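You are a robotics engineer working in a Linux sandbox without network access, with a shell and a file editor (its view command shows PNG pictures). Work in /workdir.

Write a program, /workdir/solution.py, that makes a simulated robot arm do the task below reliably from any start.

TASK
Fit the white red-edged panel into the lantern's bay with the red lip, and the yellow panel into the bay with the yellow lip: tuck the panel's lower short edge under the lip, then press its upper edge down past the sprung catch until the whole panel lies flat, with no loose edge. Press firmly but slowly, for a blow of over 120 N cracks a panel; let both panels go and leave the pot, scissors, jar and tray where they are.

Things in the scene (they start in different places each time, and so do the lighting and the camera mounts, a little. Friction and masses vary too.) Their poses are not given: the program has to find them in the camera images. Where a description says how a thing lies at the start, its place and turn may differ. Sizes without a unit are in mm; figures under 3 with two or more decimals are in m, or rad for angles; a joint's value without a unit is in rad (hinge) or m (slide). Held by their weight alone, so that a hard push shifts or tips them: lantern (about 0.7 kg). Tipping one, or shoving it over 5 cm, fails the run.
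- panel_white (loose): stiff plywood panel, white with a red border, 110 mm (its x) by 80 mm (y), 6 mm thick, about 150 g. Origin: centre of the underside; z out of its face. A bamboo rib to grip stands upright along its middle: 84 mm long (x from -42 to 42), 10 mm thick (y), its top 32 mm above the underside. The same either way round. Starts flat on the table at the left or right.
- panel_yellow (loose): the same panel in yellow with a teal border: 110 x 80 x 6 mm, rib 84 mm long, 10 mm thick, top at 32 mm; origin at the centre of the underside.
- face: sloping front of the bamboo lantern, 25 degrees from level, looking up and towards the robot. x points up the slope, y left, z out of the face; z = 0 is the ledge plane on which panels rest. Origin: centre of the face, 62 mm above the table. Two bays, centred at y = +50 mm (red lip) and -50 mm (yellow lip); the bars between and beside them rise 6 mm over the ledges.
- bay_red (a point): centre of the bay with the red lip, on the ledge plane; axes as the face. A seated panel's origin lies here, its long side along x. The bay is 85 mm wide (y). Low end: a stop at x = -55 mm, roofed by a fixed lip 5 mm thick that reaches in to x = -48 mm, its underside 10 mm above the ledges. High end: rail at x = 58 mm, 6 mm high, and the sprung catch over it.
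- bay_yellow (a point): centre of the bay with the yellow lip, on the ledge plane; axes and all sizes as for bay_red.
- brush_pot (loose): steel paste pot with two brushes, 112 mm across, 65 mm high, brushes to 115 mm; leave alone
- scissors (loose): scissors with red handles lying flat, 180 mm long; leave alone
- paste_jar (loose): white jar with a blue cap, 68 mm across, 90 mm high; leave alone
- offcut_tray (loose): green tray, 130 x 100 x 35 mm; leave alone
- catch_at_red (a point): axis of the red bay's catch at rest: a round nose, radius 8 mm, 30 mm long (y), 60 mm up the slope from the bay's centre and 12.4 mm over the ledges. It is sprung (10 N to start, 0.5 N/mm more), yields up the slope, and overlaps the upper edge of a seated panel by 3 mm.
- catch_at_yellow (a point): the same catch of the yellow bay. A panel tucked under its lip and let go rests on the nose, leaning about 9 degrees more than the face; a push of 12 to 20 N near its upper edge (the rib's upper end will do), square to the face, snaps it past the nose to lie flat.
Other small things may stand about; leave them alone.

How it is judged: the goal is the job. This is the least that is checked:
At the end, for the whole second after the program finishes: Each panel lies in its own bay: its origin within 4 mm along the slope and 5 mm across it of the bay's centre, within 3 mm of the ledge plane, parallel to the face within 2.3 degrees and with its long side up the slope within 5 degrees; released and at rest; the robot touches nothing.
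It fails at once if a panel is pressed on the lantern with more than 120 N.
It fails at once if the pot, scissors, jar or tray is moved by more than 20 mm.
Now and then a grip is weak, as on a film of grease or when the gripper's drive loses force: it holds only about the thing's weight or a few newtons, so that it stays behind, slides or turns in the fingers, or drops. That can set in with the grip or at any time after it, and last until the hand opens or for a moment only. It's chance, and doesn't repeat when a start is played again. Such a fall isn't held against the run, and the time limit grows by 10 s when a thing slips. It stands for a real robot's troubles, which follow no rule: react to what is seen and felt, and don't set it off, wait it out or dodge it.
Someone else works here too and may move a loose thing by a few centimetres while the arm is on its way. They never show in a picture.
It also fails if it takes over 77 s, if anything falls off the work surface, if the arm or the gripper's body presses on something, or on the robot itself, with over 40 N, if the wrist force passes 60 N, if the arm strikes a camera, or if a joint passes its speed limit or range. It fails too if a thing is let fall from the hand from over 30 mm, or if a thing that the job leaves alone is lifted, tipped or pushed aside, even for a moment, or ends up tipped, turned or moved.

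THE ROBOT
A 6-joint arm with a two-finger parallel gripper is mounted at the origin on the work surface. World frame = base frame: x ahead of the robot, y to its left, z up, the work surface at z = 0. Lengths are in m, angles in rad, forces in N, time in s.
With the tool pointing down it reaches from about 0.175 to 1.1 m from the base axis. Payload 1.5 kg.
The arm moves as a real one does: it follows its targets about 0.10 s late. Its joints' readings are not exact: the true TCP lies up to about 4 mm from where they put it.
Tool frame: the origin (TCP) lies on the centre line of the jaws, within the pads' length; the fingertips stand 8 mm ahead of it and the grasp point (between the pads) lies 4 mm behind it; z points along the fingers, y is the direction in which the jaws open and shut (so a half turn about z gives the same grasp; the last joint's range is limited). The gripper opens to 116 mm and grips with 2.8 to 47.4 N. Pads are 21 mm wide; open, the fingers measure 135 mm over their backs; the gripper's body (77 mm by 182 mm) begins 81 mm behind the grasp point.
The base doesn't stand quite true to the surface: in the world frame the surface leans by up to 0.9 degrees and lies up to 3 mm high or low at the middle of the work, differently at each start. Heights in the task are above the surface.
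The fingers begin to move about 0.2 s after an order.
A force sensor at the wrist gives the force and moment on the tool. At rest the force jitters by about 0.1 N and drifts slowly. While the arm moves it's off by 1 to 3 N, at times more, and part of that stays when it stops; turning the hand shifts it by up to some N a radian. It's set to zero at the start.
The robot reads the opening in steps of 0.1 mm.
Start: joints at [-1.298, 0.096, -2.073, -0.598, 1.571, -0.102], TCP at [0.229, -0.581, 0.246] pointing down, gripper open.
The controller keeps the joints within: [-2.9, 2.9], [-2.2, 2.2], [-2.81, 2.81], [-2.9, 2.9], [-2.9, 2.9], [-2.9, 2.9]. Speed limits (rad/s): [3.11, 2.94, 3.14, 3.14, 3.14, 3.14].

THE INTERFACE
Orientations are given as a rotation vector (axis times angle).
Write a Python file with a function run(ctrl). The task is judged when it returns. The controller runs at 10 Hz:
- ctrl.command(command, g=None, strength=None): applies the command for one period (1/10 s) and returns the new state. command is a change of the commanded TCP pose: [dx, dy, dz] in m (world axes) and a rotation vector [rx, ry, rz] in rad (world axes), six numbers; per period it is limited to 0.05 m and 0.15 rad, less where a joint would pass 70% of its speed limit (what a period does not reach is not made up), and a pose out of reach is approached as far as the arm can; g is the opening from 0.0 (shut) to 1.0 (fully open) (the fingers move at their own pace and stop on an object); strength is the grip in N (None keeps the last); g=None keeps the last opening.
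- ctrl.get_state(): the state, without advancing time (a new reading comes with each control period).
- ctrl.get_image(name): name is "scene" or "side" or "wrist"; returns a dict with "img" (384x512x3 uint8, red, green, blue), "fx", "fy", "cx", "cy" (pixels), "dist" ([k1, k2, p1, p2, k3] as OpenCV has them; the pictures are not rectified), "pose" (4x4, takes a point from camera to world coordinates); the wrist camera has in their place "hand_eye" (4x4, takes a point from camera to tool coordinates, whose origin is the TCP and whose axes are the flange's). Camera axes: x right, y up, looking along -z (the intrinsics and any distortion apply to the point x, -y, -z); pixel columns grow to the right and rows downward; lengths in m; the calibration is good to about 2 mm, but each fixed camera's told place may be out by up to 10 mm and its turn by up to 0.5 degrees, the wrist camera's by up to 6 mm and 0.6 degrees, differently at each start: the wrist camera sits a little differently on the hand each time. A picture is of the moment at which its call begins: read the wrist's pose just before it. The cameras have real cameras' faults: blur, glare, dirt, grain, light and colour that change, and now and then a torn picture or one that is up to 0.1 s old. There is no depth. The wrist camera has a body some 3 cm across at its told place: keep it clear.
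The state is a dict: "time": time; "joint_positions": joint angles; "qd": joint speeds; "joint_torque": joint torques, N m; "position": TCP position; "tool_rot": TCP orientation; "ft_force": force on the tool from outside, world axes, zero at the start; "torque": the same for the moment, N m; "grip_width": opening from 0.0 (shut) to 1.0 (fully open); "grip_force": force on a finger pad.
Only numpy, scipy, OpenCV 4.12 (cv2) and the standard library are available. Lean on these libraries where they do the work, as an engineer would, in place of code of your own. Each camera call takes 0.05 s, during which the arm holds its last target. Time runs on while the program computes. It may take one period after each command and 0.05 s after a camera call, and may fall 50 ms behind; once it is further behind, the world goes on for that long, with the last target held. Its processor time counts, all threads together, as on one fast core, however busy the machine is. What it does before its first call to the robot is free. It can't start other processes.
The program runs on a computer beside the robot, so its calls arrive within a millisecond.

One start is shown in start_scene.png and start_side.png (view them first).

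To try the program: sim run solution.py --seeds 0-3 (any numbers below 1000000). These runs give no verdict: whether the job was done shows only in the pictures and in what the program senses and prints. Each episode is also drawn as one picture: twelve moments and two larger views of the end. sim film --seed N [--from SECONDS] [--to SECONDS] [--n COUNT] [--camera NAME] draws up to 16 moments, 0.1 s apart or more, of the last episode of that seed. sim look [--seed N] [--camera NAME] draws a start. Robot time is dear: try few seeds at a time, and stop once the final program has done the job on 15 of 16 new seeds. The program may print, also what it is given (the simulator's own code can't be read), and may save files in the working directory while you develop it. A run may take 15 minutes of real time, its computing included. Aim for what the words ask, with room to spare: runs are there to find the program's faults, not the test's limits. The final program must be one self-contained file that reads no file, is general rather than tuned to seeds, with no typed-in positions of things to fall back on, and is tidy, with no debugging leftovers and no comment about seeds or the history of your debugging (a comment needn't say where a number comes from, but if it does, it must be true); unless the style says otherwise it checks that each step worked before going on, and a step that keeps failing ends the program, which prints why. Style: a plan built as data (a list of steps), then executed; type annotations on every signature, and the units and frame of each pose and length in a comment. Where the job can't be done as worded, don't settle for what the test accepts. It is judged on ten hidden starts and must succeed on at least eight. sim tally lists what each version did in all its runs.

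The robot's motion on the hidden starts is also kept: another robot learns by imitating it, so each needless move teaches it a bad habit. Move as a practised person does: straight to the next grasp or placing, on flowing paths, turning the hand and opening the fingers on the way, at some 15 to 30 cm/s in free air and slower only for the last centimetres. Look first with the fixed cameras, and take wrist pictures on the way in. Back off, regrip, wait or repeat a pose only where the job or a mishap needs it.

View /workdir/start_scene.png

View /workdir/start_side.png

```bash
cd /workdir; ls -la; sim --help; sim run --help; sim look --help; sim film --help; nproc; python -V
```

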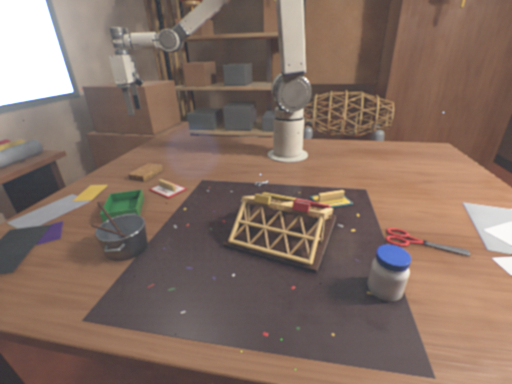

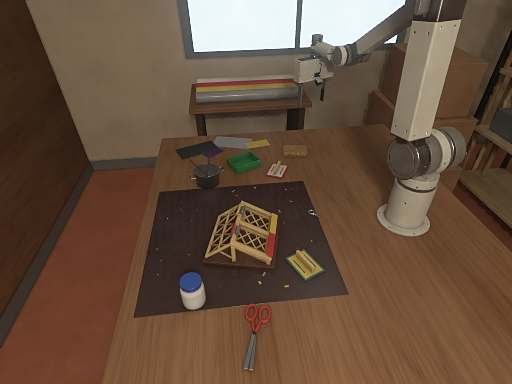

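```text
total 448
drwxr-xr-x  3 agent agent   4096 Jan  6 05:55 .
drwxr-xr-x 23 root  root    4096 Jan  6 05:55 ..
drwxr-xr-x  2 agent agent   4096 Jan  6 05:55 pics
-rw-r--r--  1 agent agent 224249 Jan  1  1970 start_scene.png
-rw-r--r--  1 agent agent 219448 Jan  1  1970 start_side.png
usage: sim [-h] {run,look,film,tally} ...

positional arguments:
  {run,look,film,tally}

options:
  -h, --help            show this help message and exit
usage: sim run [-h] [--seeds SEEDS] [--film] program

positional arguments:
  program

options:
  -h, --help     show this help message and exit
  --seeds SEEDS
  --film
usage: sim look [-h] [--seed SEED] [--camera CAMERA]

options:
  -h, --help       show this help message and exit
  --seed SEED
  --camera CAMERA
usage: sim film [-h] [--seed SEED] [--from START] [--to STOP] [--n N]
                [--camera CAMERA]

options:
  -h, --help       show this help message and exit
  --seed SEED
  --from START
  --to STOP
  --n N
  --camera CAMERA
4
Python 3.13.15
```

```bash
cd /workdir; mkdir -p d; cat > cap0.py <<'E'
import pickle, numpy as np, time, os, glob
def run(ctrl):
    s=ctrl.get_state()
    out={'state':s}
    for n in ['scene','side','wrist']:
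        out[n]=ctrl.get_image(n)
    out['side2']=ctrl.get_image('side'); out['scene2']=ctrl.get_image('scene')
    k=len(glob.glob('d/start_*.pkl'))
    pickle.dump(out,open(f'd/start_{k}.pkl','wb'))
    if k==0:
        print(s)
        for n in ['scene','side','wrist']:
            print(n,{a:b for a,b in out[n].items() if a!='img'})
E
time sim run cap0.py --seeds 0-7; ls d pics; python -c "import matplotlib, PIL"
```

```text
seed 0: ran (1.55 s)
  peaks (forces smoothed over 0.04 s; joint_speed as a share of its limit): {'wrist_N': 0.02, 'joint_speed': 0.0}
seed 1: ran (1.55 s)
  peaks (forces smoothed over 0.04 s; joint_speed as a share of its limit): {'wrist_N': 0.02, 'joint_speed': 0.0}
seed 2: ran (1.55 s)
  peaks (forces smoothed over 0.04 s; joint_speed as a share of its limit): {'wrist_N': 0.02, 'joint_speed': 0.0}
  printed:
    {'time': 0.0, 'joint_positions': array([-1.29748179,  0.09601399, -2.07382395, -0.59747285,  1.57079646,
           -0.10248821]), 'qd': array([-0.00109747, -0.00144831,  0.00213178,  0.00225586,  0.00163054,
           -0.00283823]), 'joint_torque': array([-1.74627900e-01, -2.82440055e+01,  2.08285339e+01, -2.37238493e+00,
           -6.20436328e-03, -2.71569687e-03]), 'position': array([ 0.22924076, -0.58094655,  0.24568796]), 'tool_rot': array([-2.59646450e+00,  1.76681168e+00,  1.88400637e-03]), 'ft_force': array([0., 0., 0.]), 'torque': array([-7.85087520e-05,  7.42981334e-04,  5.60277359e-04]), 'grip_force': 0.0, 'grip_width': 1.0001723840717118}
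    scene {'fx': 267.8857142857143, 'fy': 267.8857142857143, 'cx': 258.92857142857144, 'cy': 191.5, 'dist': array([-0.0212,  0.    ,  0.    ,  0.    ,  0.    ]), 'pose': array([[-0.22267768, -0.47633618,  0.8505989 ,  1.20683433],
           [ 0.97485756, -0.10145039,  0.19839495,  0.09925107],
           [-0.0082091 ,  0.8733909 ,  0.48695066,  0.4442071 ],
           [ 0.        ,  0.        ,  0.        ,  1.        ]])}
    side {'fx': 324.48, 'fy': 324.48, 'cx': 257.34000000000003, 'cy': 202.62, 'dist': array([0.028, 0.   , 0.   , 0.   , 0.   ]), 'pose': array([[-9.97278468e-01, -4.82171410e-02,  5.57742287e-02,
             6.37678743e-01],
           [ 7.37208493e-02, -6.42463096e-01,  7.62762353e-01,
             8.46519883e-01],
           [-9.45336234e-04,  7.64798194e-01,  6.44269221e-01,
             8.39801989e-01],
           [ 0.00000000e+00,  0.00000000e+00,  0.00000000e+00,
             1.00000000e+00]])}
    wrist {'fx': 343.0613333333333, 'fy': 345.37600000000003, 'cx': 255.5, 'cy': 191.5, 'dist': array([-0.06538,  0.06   ,  0.     ,  0.     ,  0.     ]), 'hand_eye': array([[ 8.10969270e-04,  9.60455064e-01,  2.78433856e-01,
             8.29295841e-02],
           [ 9.99999646e-01, -8.41075436e-04, -1.13270045e-05,
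            -4.50112346e-03],
           [ 2.23304798e-04,  2.78433767e-01, -9.60455406e-01,
            -1.71289882e-01],
           [ 0.00000000e+00,  0.00000000e+00,  0.00000000e+00,
             1.00000000e+00]])}
seed 3: ran (1.55 s)
  peaks (forces smoothed over 0.04 s; joint_speed as a share of its limit): {'wrist_N': 0.02, 'joint_speed': 0.0}
seed 4: ran (1.55 s)
  peaks (forces smoothed over 0.04 s; joint_speed as a share of its limit): {'wrist_N': 0.02, 'joint_speed': 0.0}
seed 5: ran (1.55 s)
  peaks (forces smoothed over 0.04 s; joint_speed as a share of its limit): {'wrist_N': 0.02, 'joint_speed': 0.0}
seed 6: ran (1.55 s)
  peaks (forces smoothed over 0.04 s; joint_speed as a share of its limit): {'wrist_N': 0.02, 'joint_speed': 0.0}
seed 7: ran (1.55 s)
  peaks (forces smoothed over 0.04 s; joint_speed as a share of its limit): {'wrist_N': 0.03, 'joint_speed': 0.0}
8 run
d:
start_0.pkl
start_1.pkl
start_2.pkl
start_3.pkl
start_4.pkl
start_5.pkl
start_6.pkl
start_7.pkl

pics:

real	0m41.845s
user	0m0.065s
sys	0m0.025s
Traceback (most recent call last):
  File "<string>", line 1, in <module>
    import matplotlib, PIL
ModuleNotFoundError: No module named 'matplotlib'
```

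```bash
cd /workdir; cat > v.py <<'E'
import pickle,cv2,numpy as np
D=[pickle.load(open(f'd/start_{k}.pkl','rb')) for k in range(8)]
for n in ['scene','side','wrist']:
    ims=[d[n]['img'][...,::-1] for d in D]
    cv2.imwrite(f'd/m_{n}.png',np.vstack([np.hstack(ims[i:i+3]) if i<6 else np.hstack(ims[6:]+ims[:1]) for i in (0,3,6)]))
for d in D: print(d['side']['pose'][:3,3].round(3),d['scene']['pose'][:3,3].round(3),d['wrist']['hand_eye'][:3,3].round(4), d['side']['fx'],d['wrist']['fx'],d['wrist']['dist'], d['state']['position'].round(3))
ims=[cv2.resize(d['side']['img'][170:310,170:350,::-1],None,fx=4,fy=4,interpolation=cv2.INTER_CUBIC) for d in D[:4]]
cv2.imwrite('d/z.png',np.vstack([np.hstack(ims[:2]),np.hstack(ims[2:])]))
E
python v.py
```

View /workdir/d/m_side.png

View /workdir/d/m_scene.png

View /workdir/d/m_wrist.png

View /workdir/d/z.png

```text
[0.638 0.847 0.84 ] [1.207 0.099 0.444] [ 0.0829 -0.0045 -0.1713] 324.48 343.0613333333333 [-0.06538  0.06     0.       0.       0.     ] [ 0.229 -0.581  0.246]
[0.61  0.859 0.799] [1.202 0.087 0.451] [ 0.0829 -0.0045 -0.1713] 324.48 343.0613333333333 [-0.06538  0.06     0.       0.       0.     ] [ 0.229 -0.581  0.246]
[0.643 0.828 0.803] [1.19  0.091 0.463] [ 0.0829 -0.0045 -0.1713] 324.48 343.0613333333333 [-0.06538  0.06     0.       0.       0.     ] [ 0.229 -0.581  0.246]
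[0.653 0.849 0.806] [1.2   0.075 0.409] [ 0.0829 -0.0045 -0.1713] 324.48 343.0613333333333 [-0.06538  0.06     0.       0.       0.     ] [ 0.229 -0.581  0.246]
[0.624 0.835 0.827] [1.198 0.079 0.445] [ 0.0829 -0.0045 -0.1713] 324.48 343.0613333333333 [-0.06538  0.06     0.       0.       0.     ] [ 0.229 -0.581  0.246]
[0.665 0.822 0.823] [1.21  0.114 0.443] [ 0.0829 -0.0045 -0.1713] 324.48 343.0613333333333 [-0.06538  0.06     0.       0.       0.     ] [ 0.229 -0.581  0.246]
[0.65  0.837 0.814] [1.197 0.091 0.448] [ 0.0829 -0.0045 -0.1713] 324.48 343.0613333333333 [-0.06538  0.06     0.       0.       0.     ] [ 0.229 -0.581  0.246]
[0.618 0.823 0.829] [1.18  0.075 0.426] [ 0.0829 -0.0045 -0.1713] 324.48 343.0613333333333 [-0.06538  0.06     0.       0.       0.     ] [ 0.229 -0.581  0.246]
```

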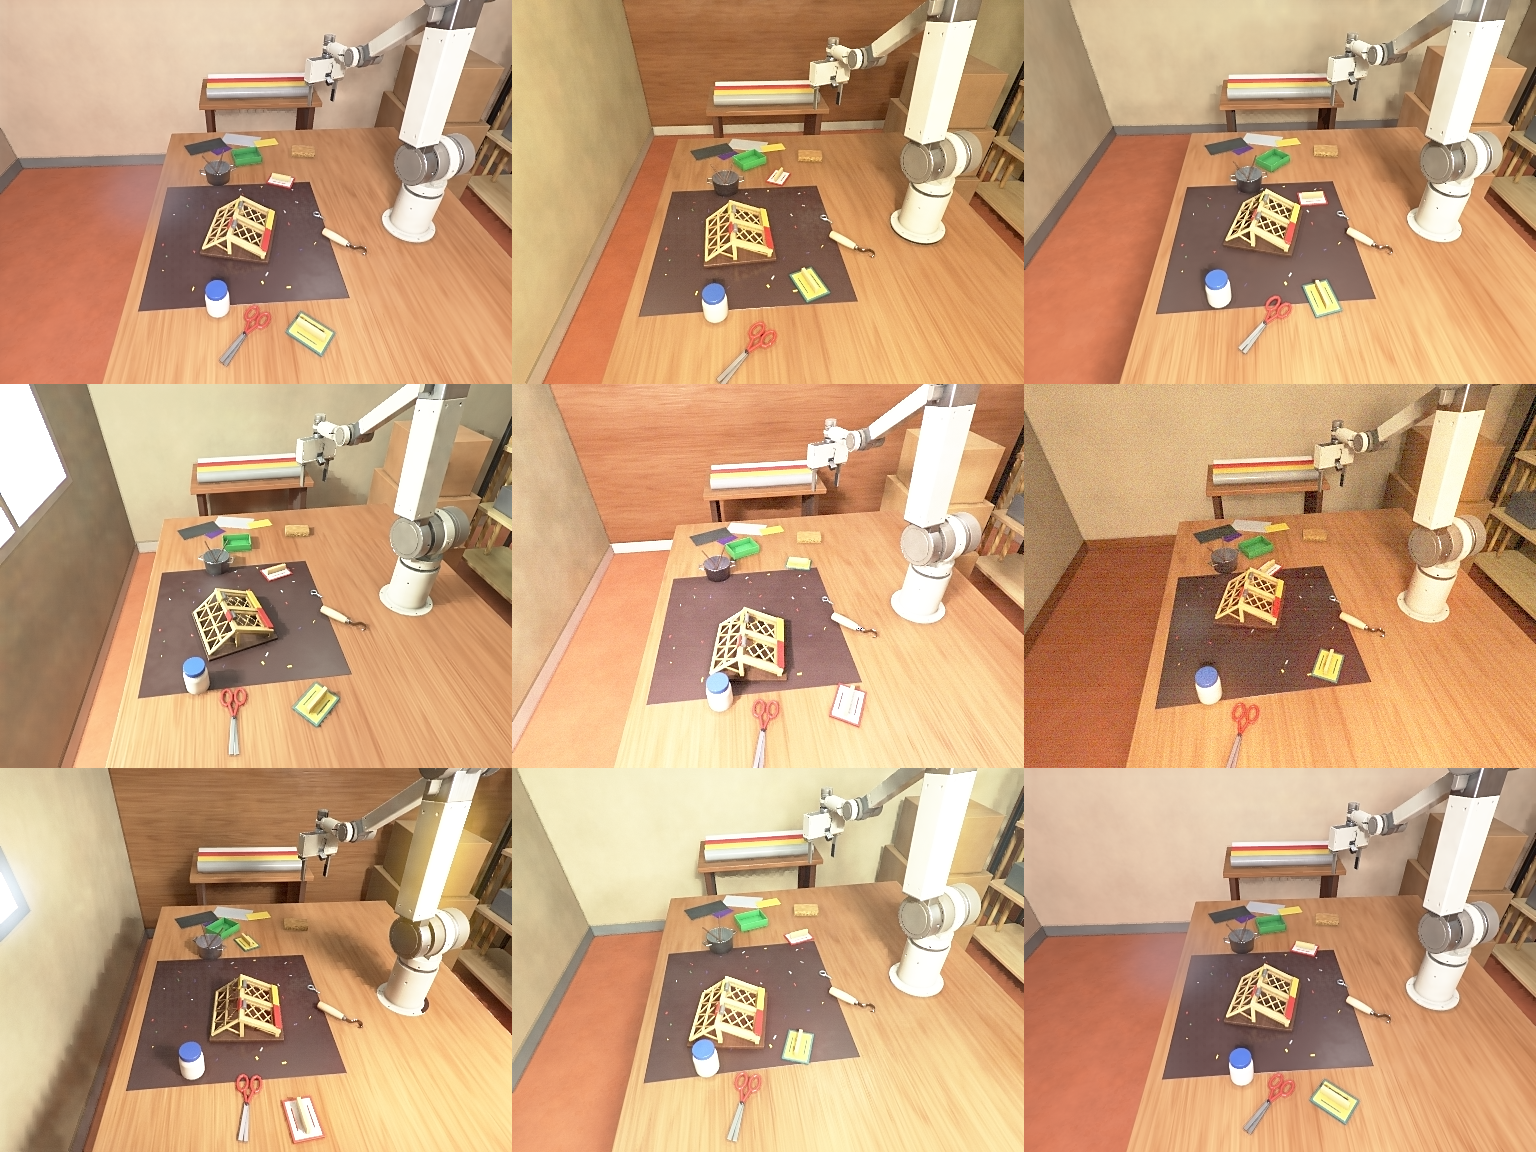

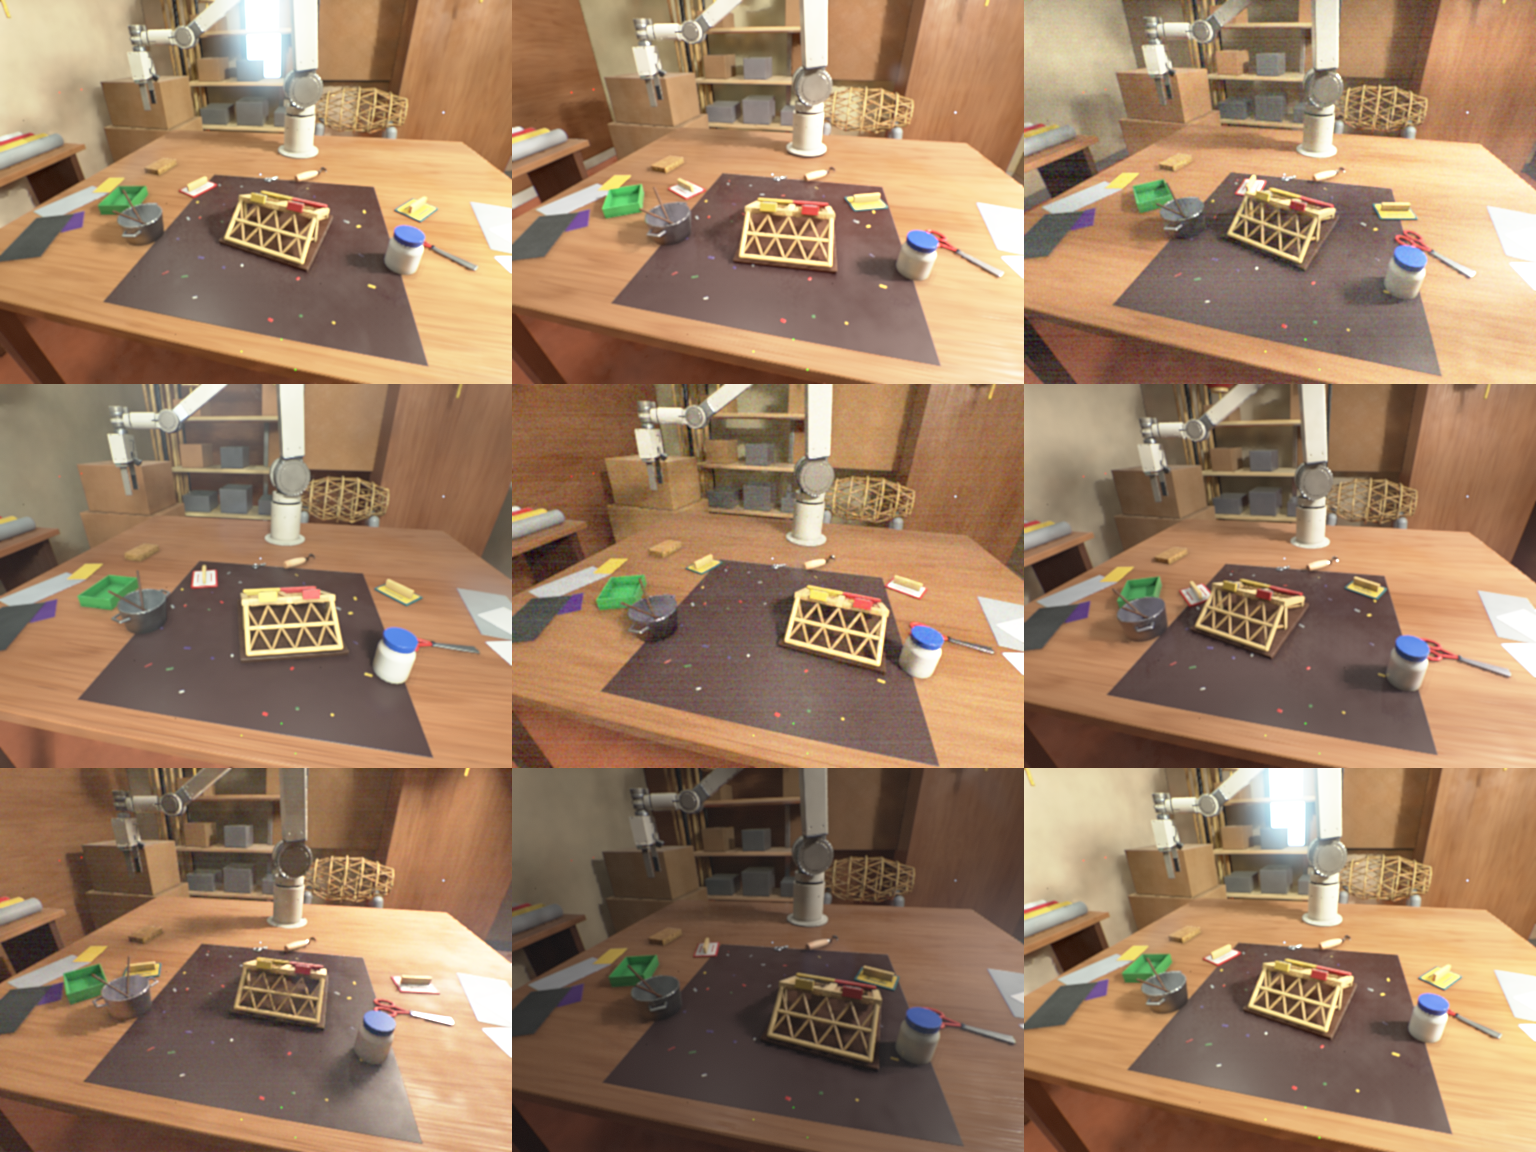

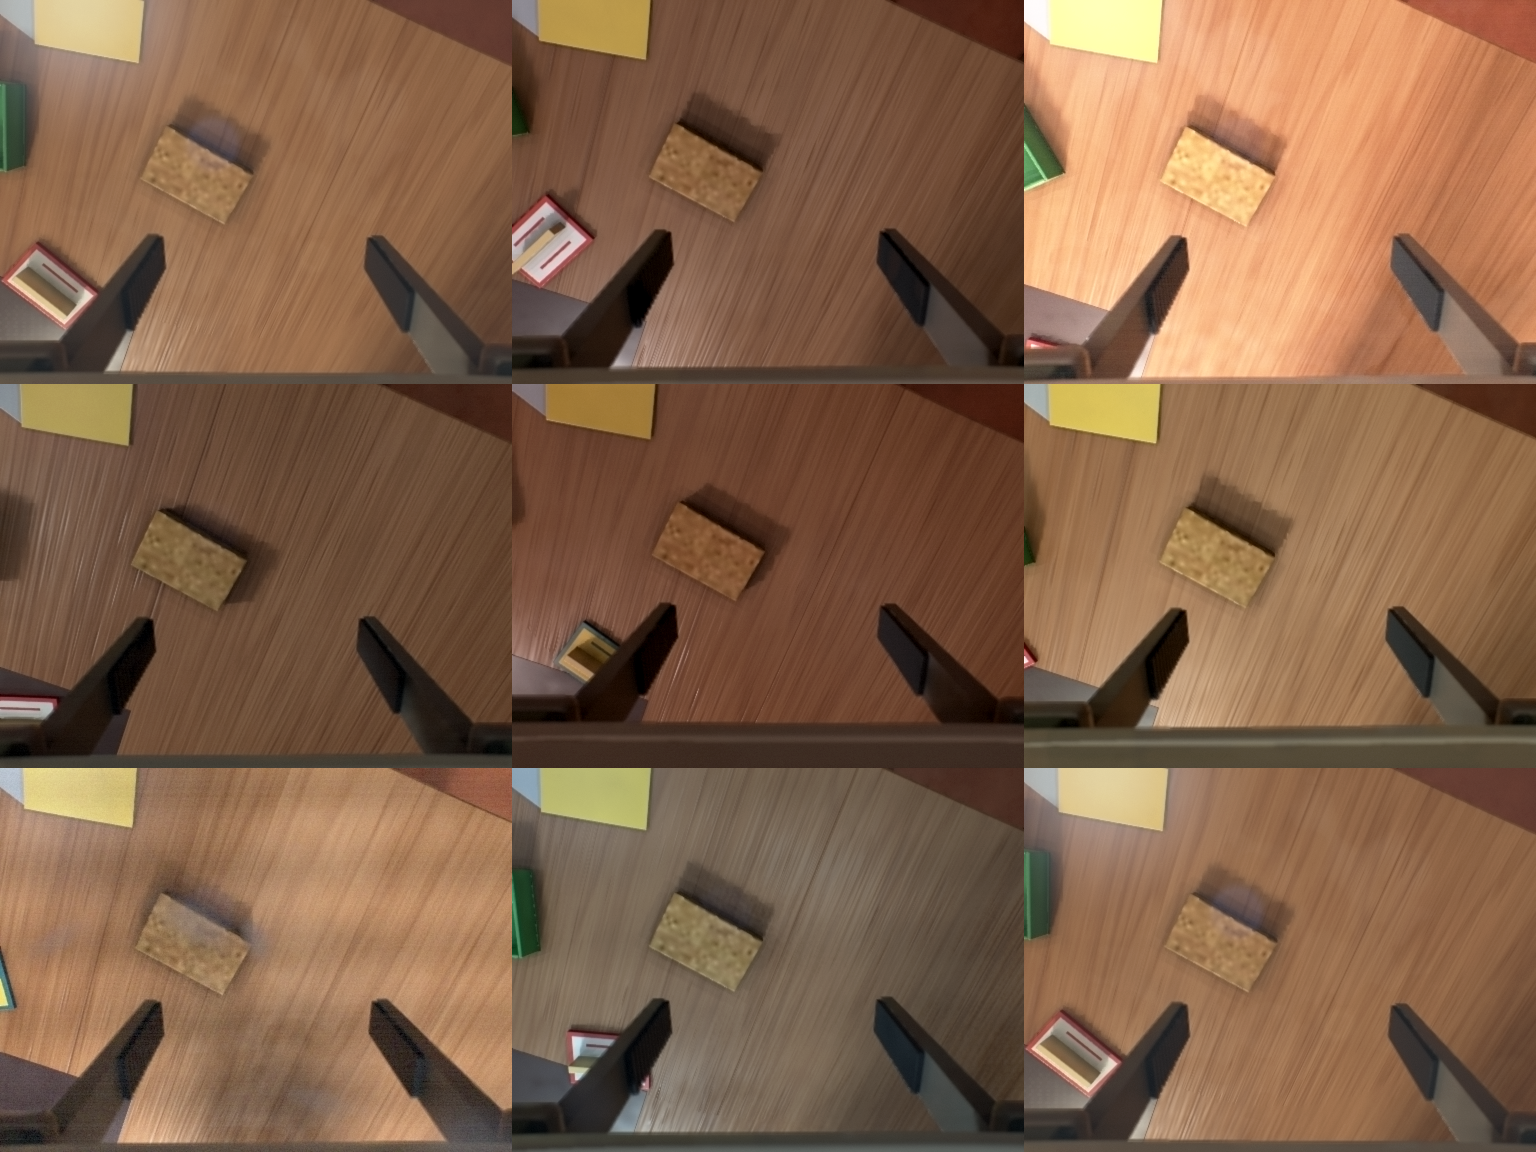

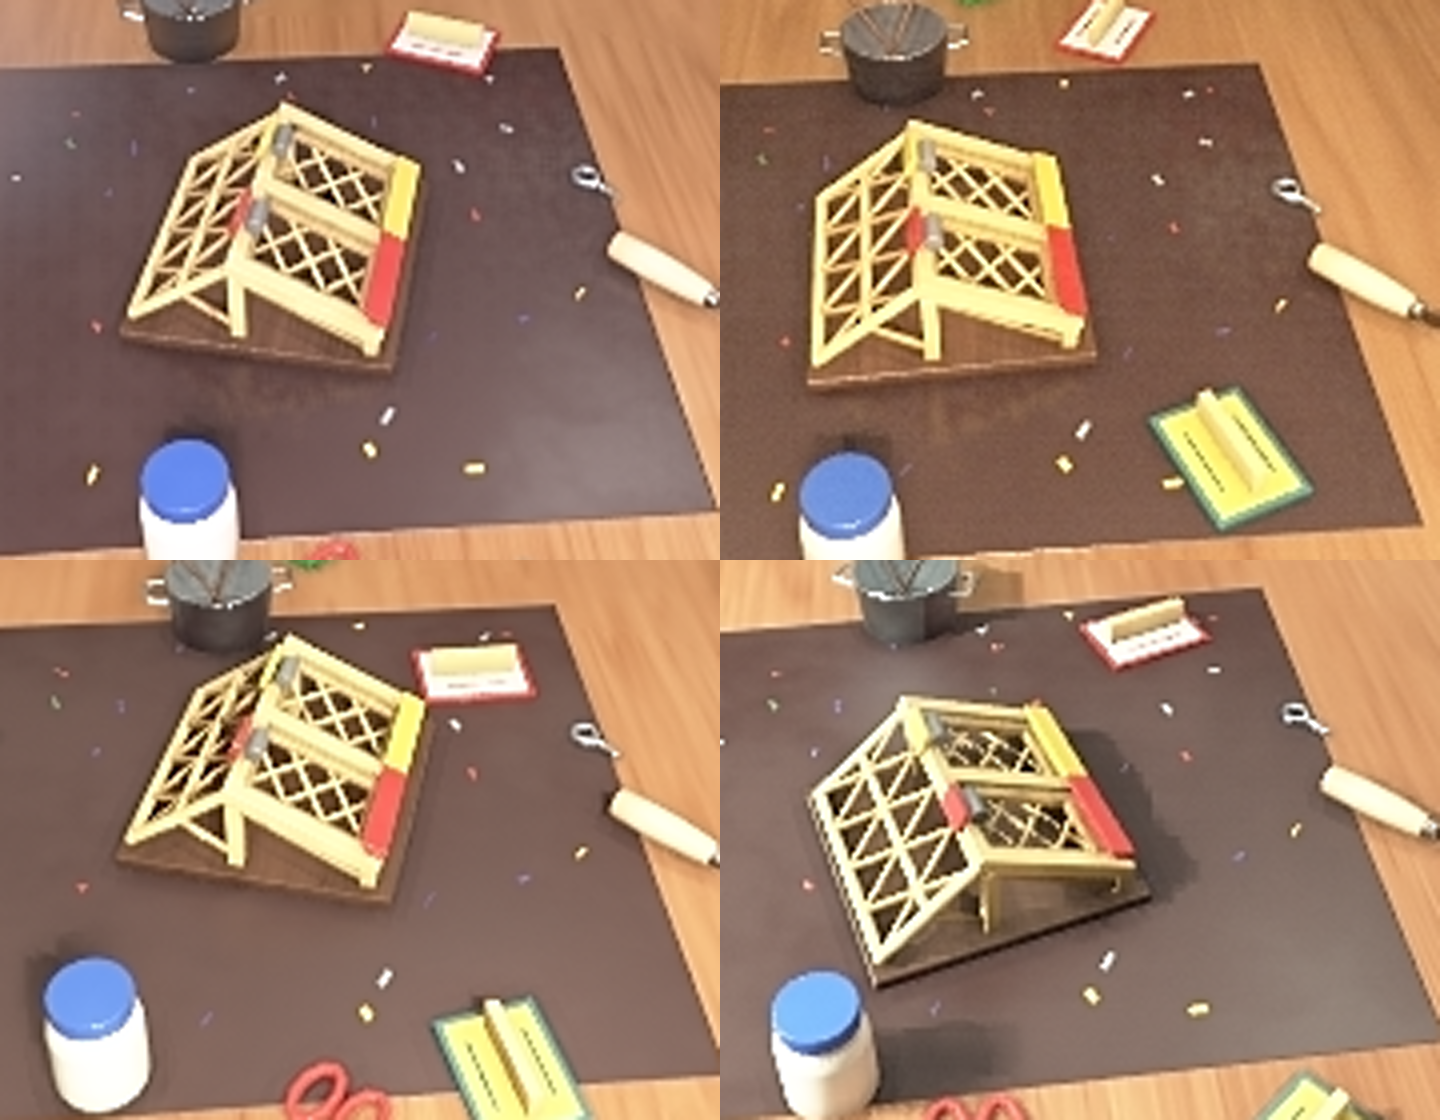

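```bash
cd /workdir; cat > u.py <<'E'
import pickle,cv2,numpy as np
from scipy.spatial.transform import Rotation as Rot
F=np.diag([1,-1,-1,1.])
def Kof(c): return np.array([[c['fx'],0,c['cx']],[0,c['fy'],c['cy']],[0,0,1]])
def T_of(s):
    T=np.eye(4);T[:3,:3]=Rot.from_rotvec(s['tool_rot']).as_matrix();T[:3,3]=s['position'];return T
def back(c,T,uv,z):
    n=cv2.undistortPoints(np.array(uv,float).reshape(-1,1,2),Kof(c),c['dist']).reshape(-1,2)
    T=T@F; d=np.c_[n,np.ones(len(n))]@T[:3,:3].T
    return T[:3,3]+d*((z-T[2,3])/d[:,2])[:,None]
def proj(c,T,P):
    W=np.linalg.inv(T@F); Q=np.asarray(P,float).reshape(-1,3)@W[:3,:3].T+W[:3,3]
    return cv2.projectPoints(Q,np.zeros(3),np.zeros(3),Kof(c),c['dist'])[0].reshape(-1,2)
E
python - <<'E'
from u import *
D=[pickle.load(open(f'd/start_{k}.pkl','rb')) for k in range(8)]
c=D[0]['side']
print(back(c,c['pose'],[(170+385/4,170+285/4),(170+402/4,170+197/4)],.052))
print(back(c,c['pose'],[(312,333),(281,180)],.006))
X,Y=np.meshgrid(np.arange(.2,.95,.002),np.arange(.55,-.55,-.002))
o=[]
for d in D:
    c=d['side'];uv=proj(c,c['pose'],np.c_[X.ravel(),Y.ravel(),X.ravel()*0+.006]).reshape(*X.shape,2).astype(np.float32)
    im=cv2.remap(c['img'][...,::-1],uv[...,0],uv[...,1],cv2.INTER_LINEAR)
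    for x in range(0,375,50): im[::4,x]=255
    for y in range(25,550,50): im[y,::4]=255
    o.append(im)
cv2.imwrite('d/z.png',np.vstack([np.hstack(o[:4]),np.hstack(o[4:])]))
E
```

View /workdir/d/z.png

```text
[[0.55474301 0.11338416 0.052     ]
 [0.52962786 0.00875268 0.052     ]]
[[ 0.45898946  0.41334213  0.006     ]
 [ 0.45169774 -0.2851245   0.006     ]]
```

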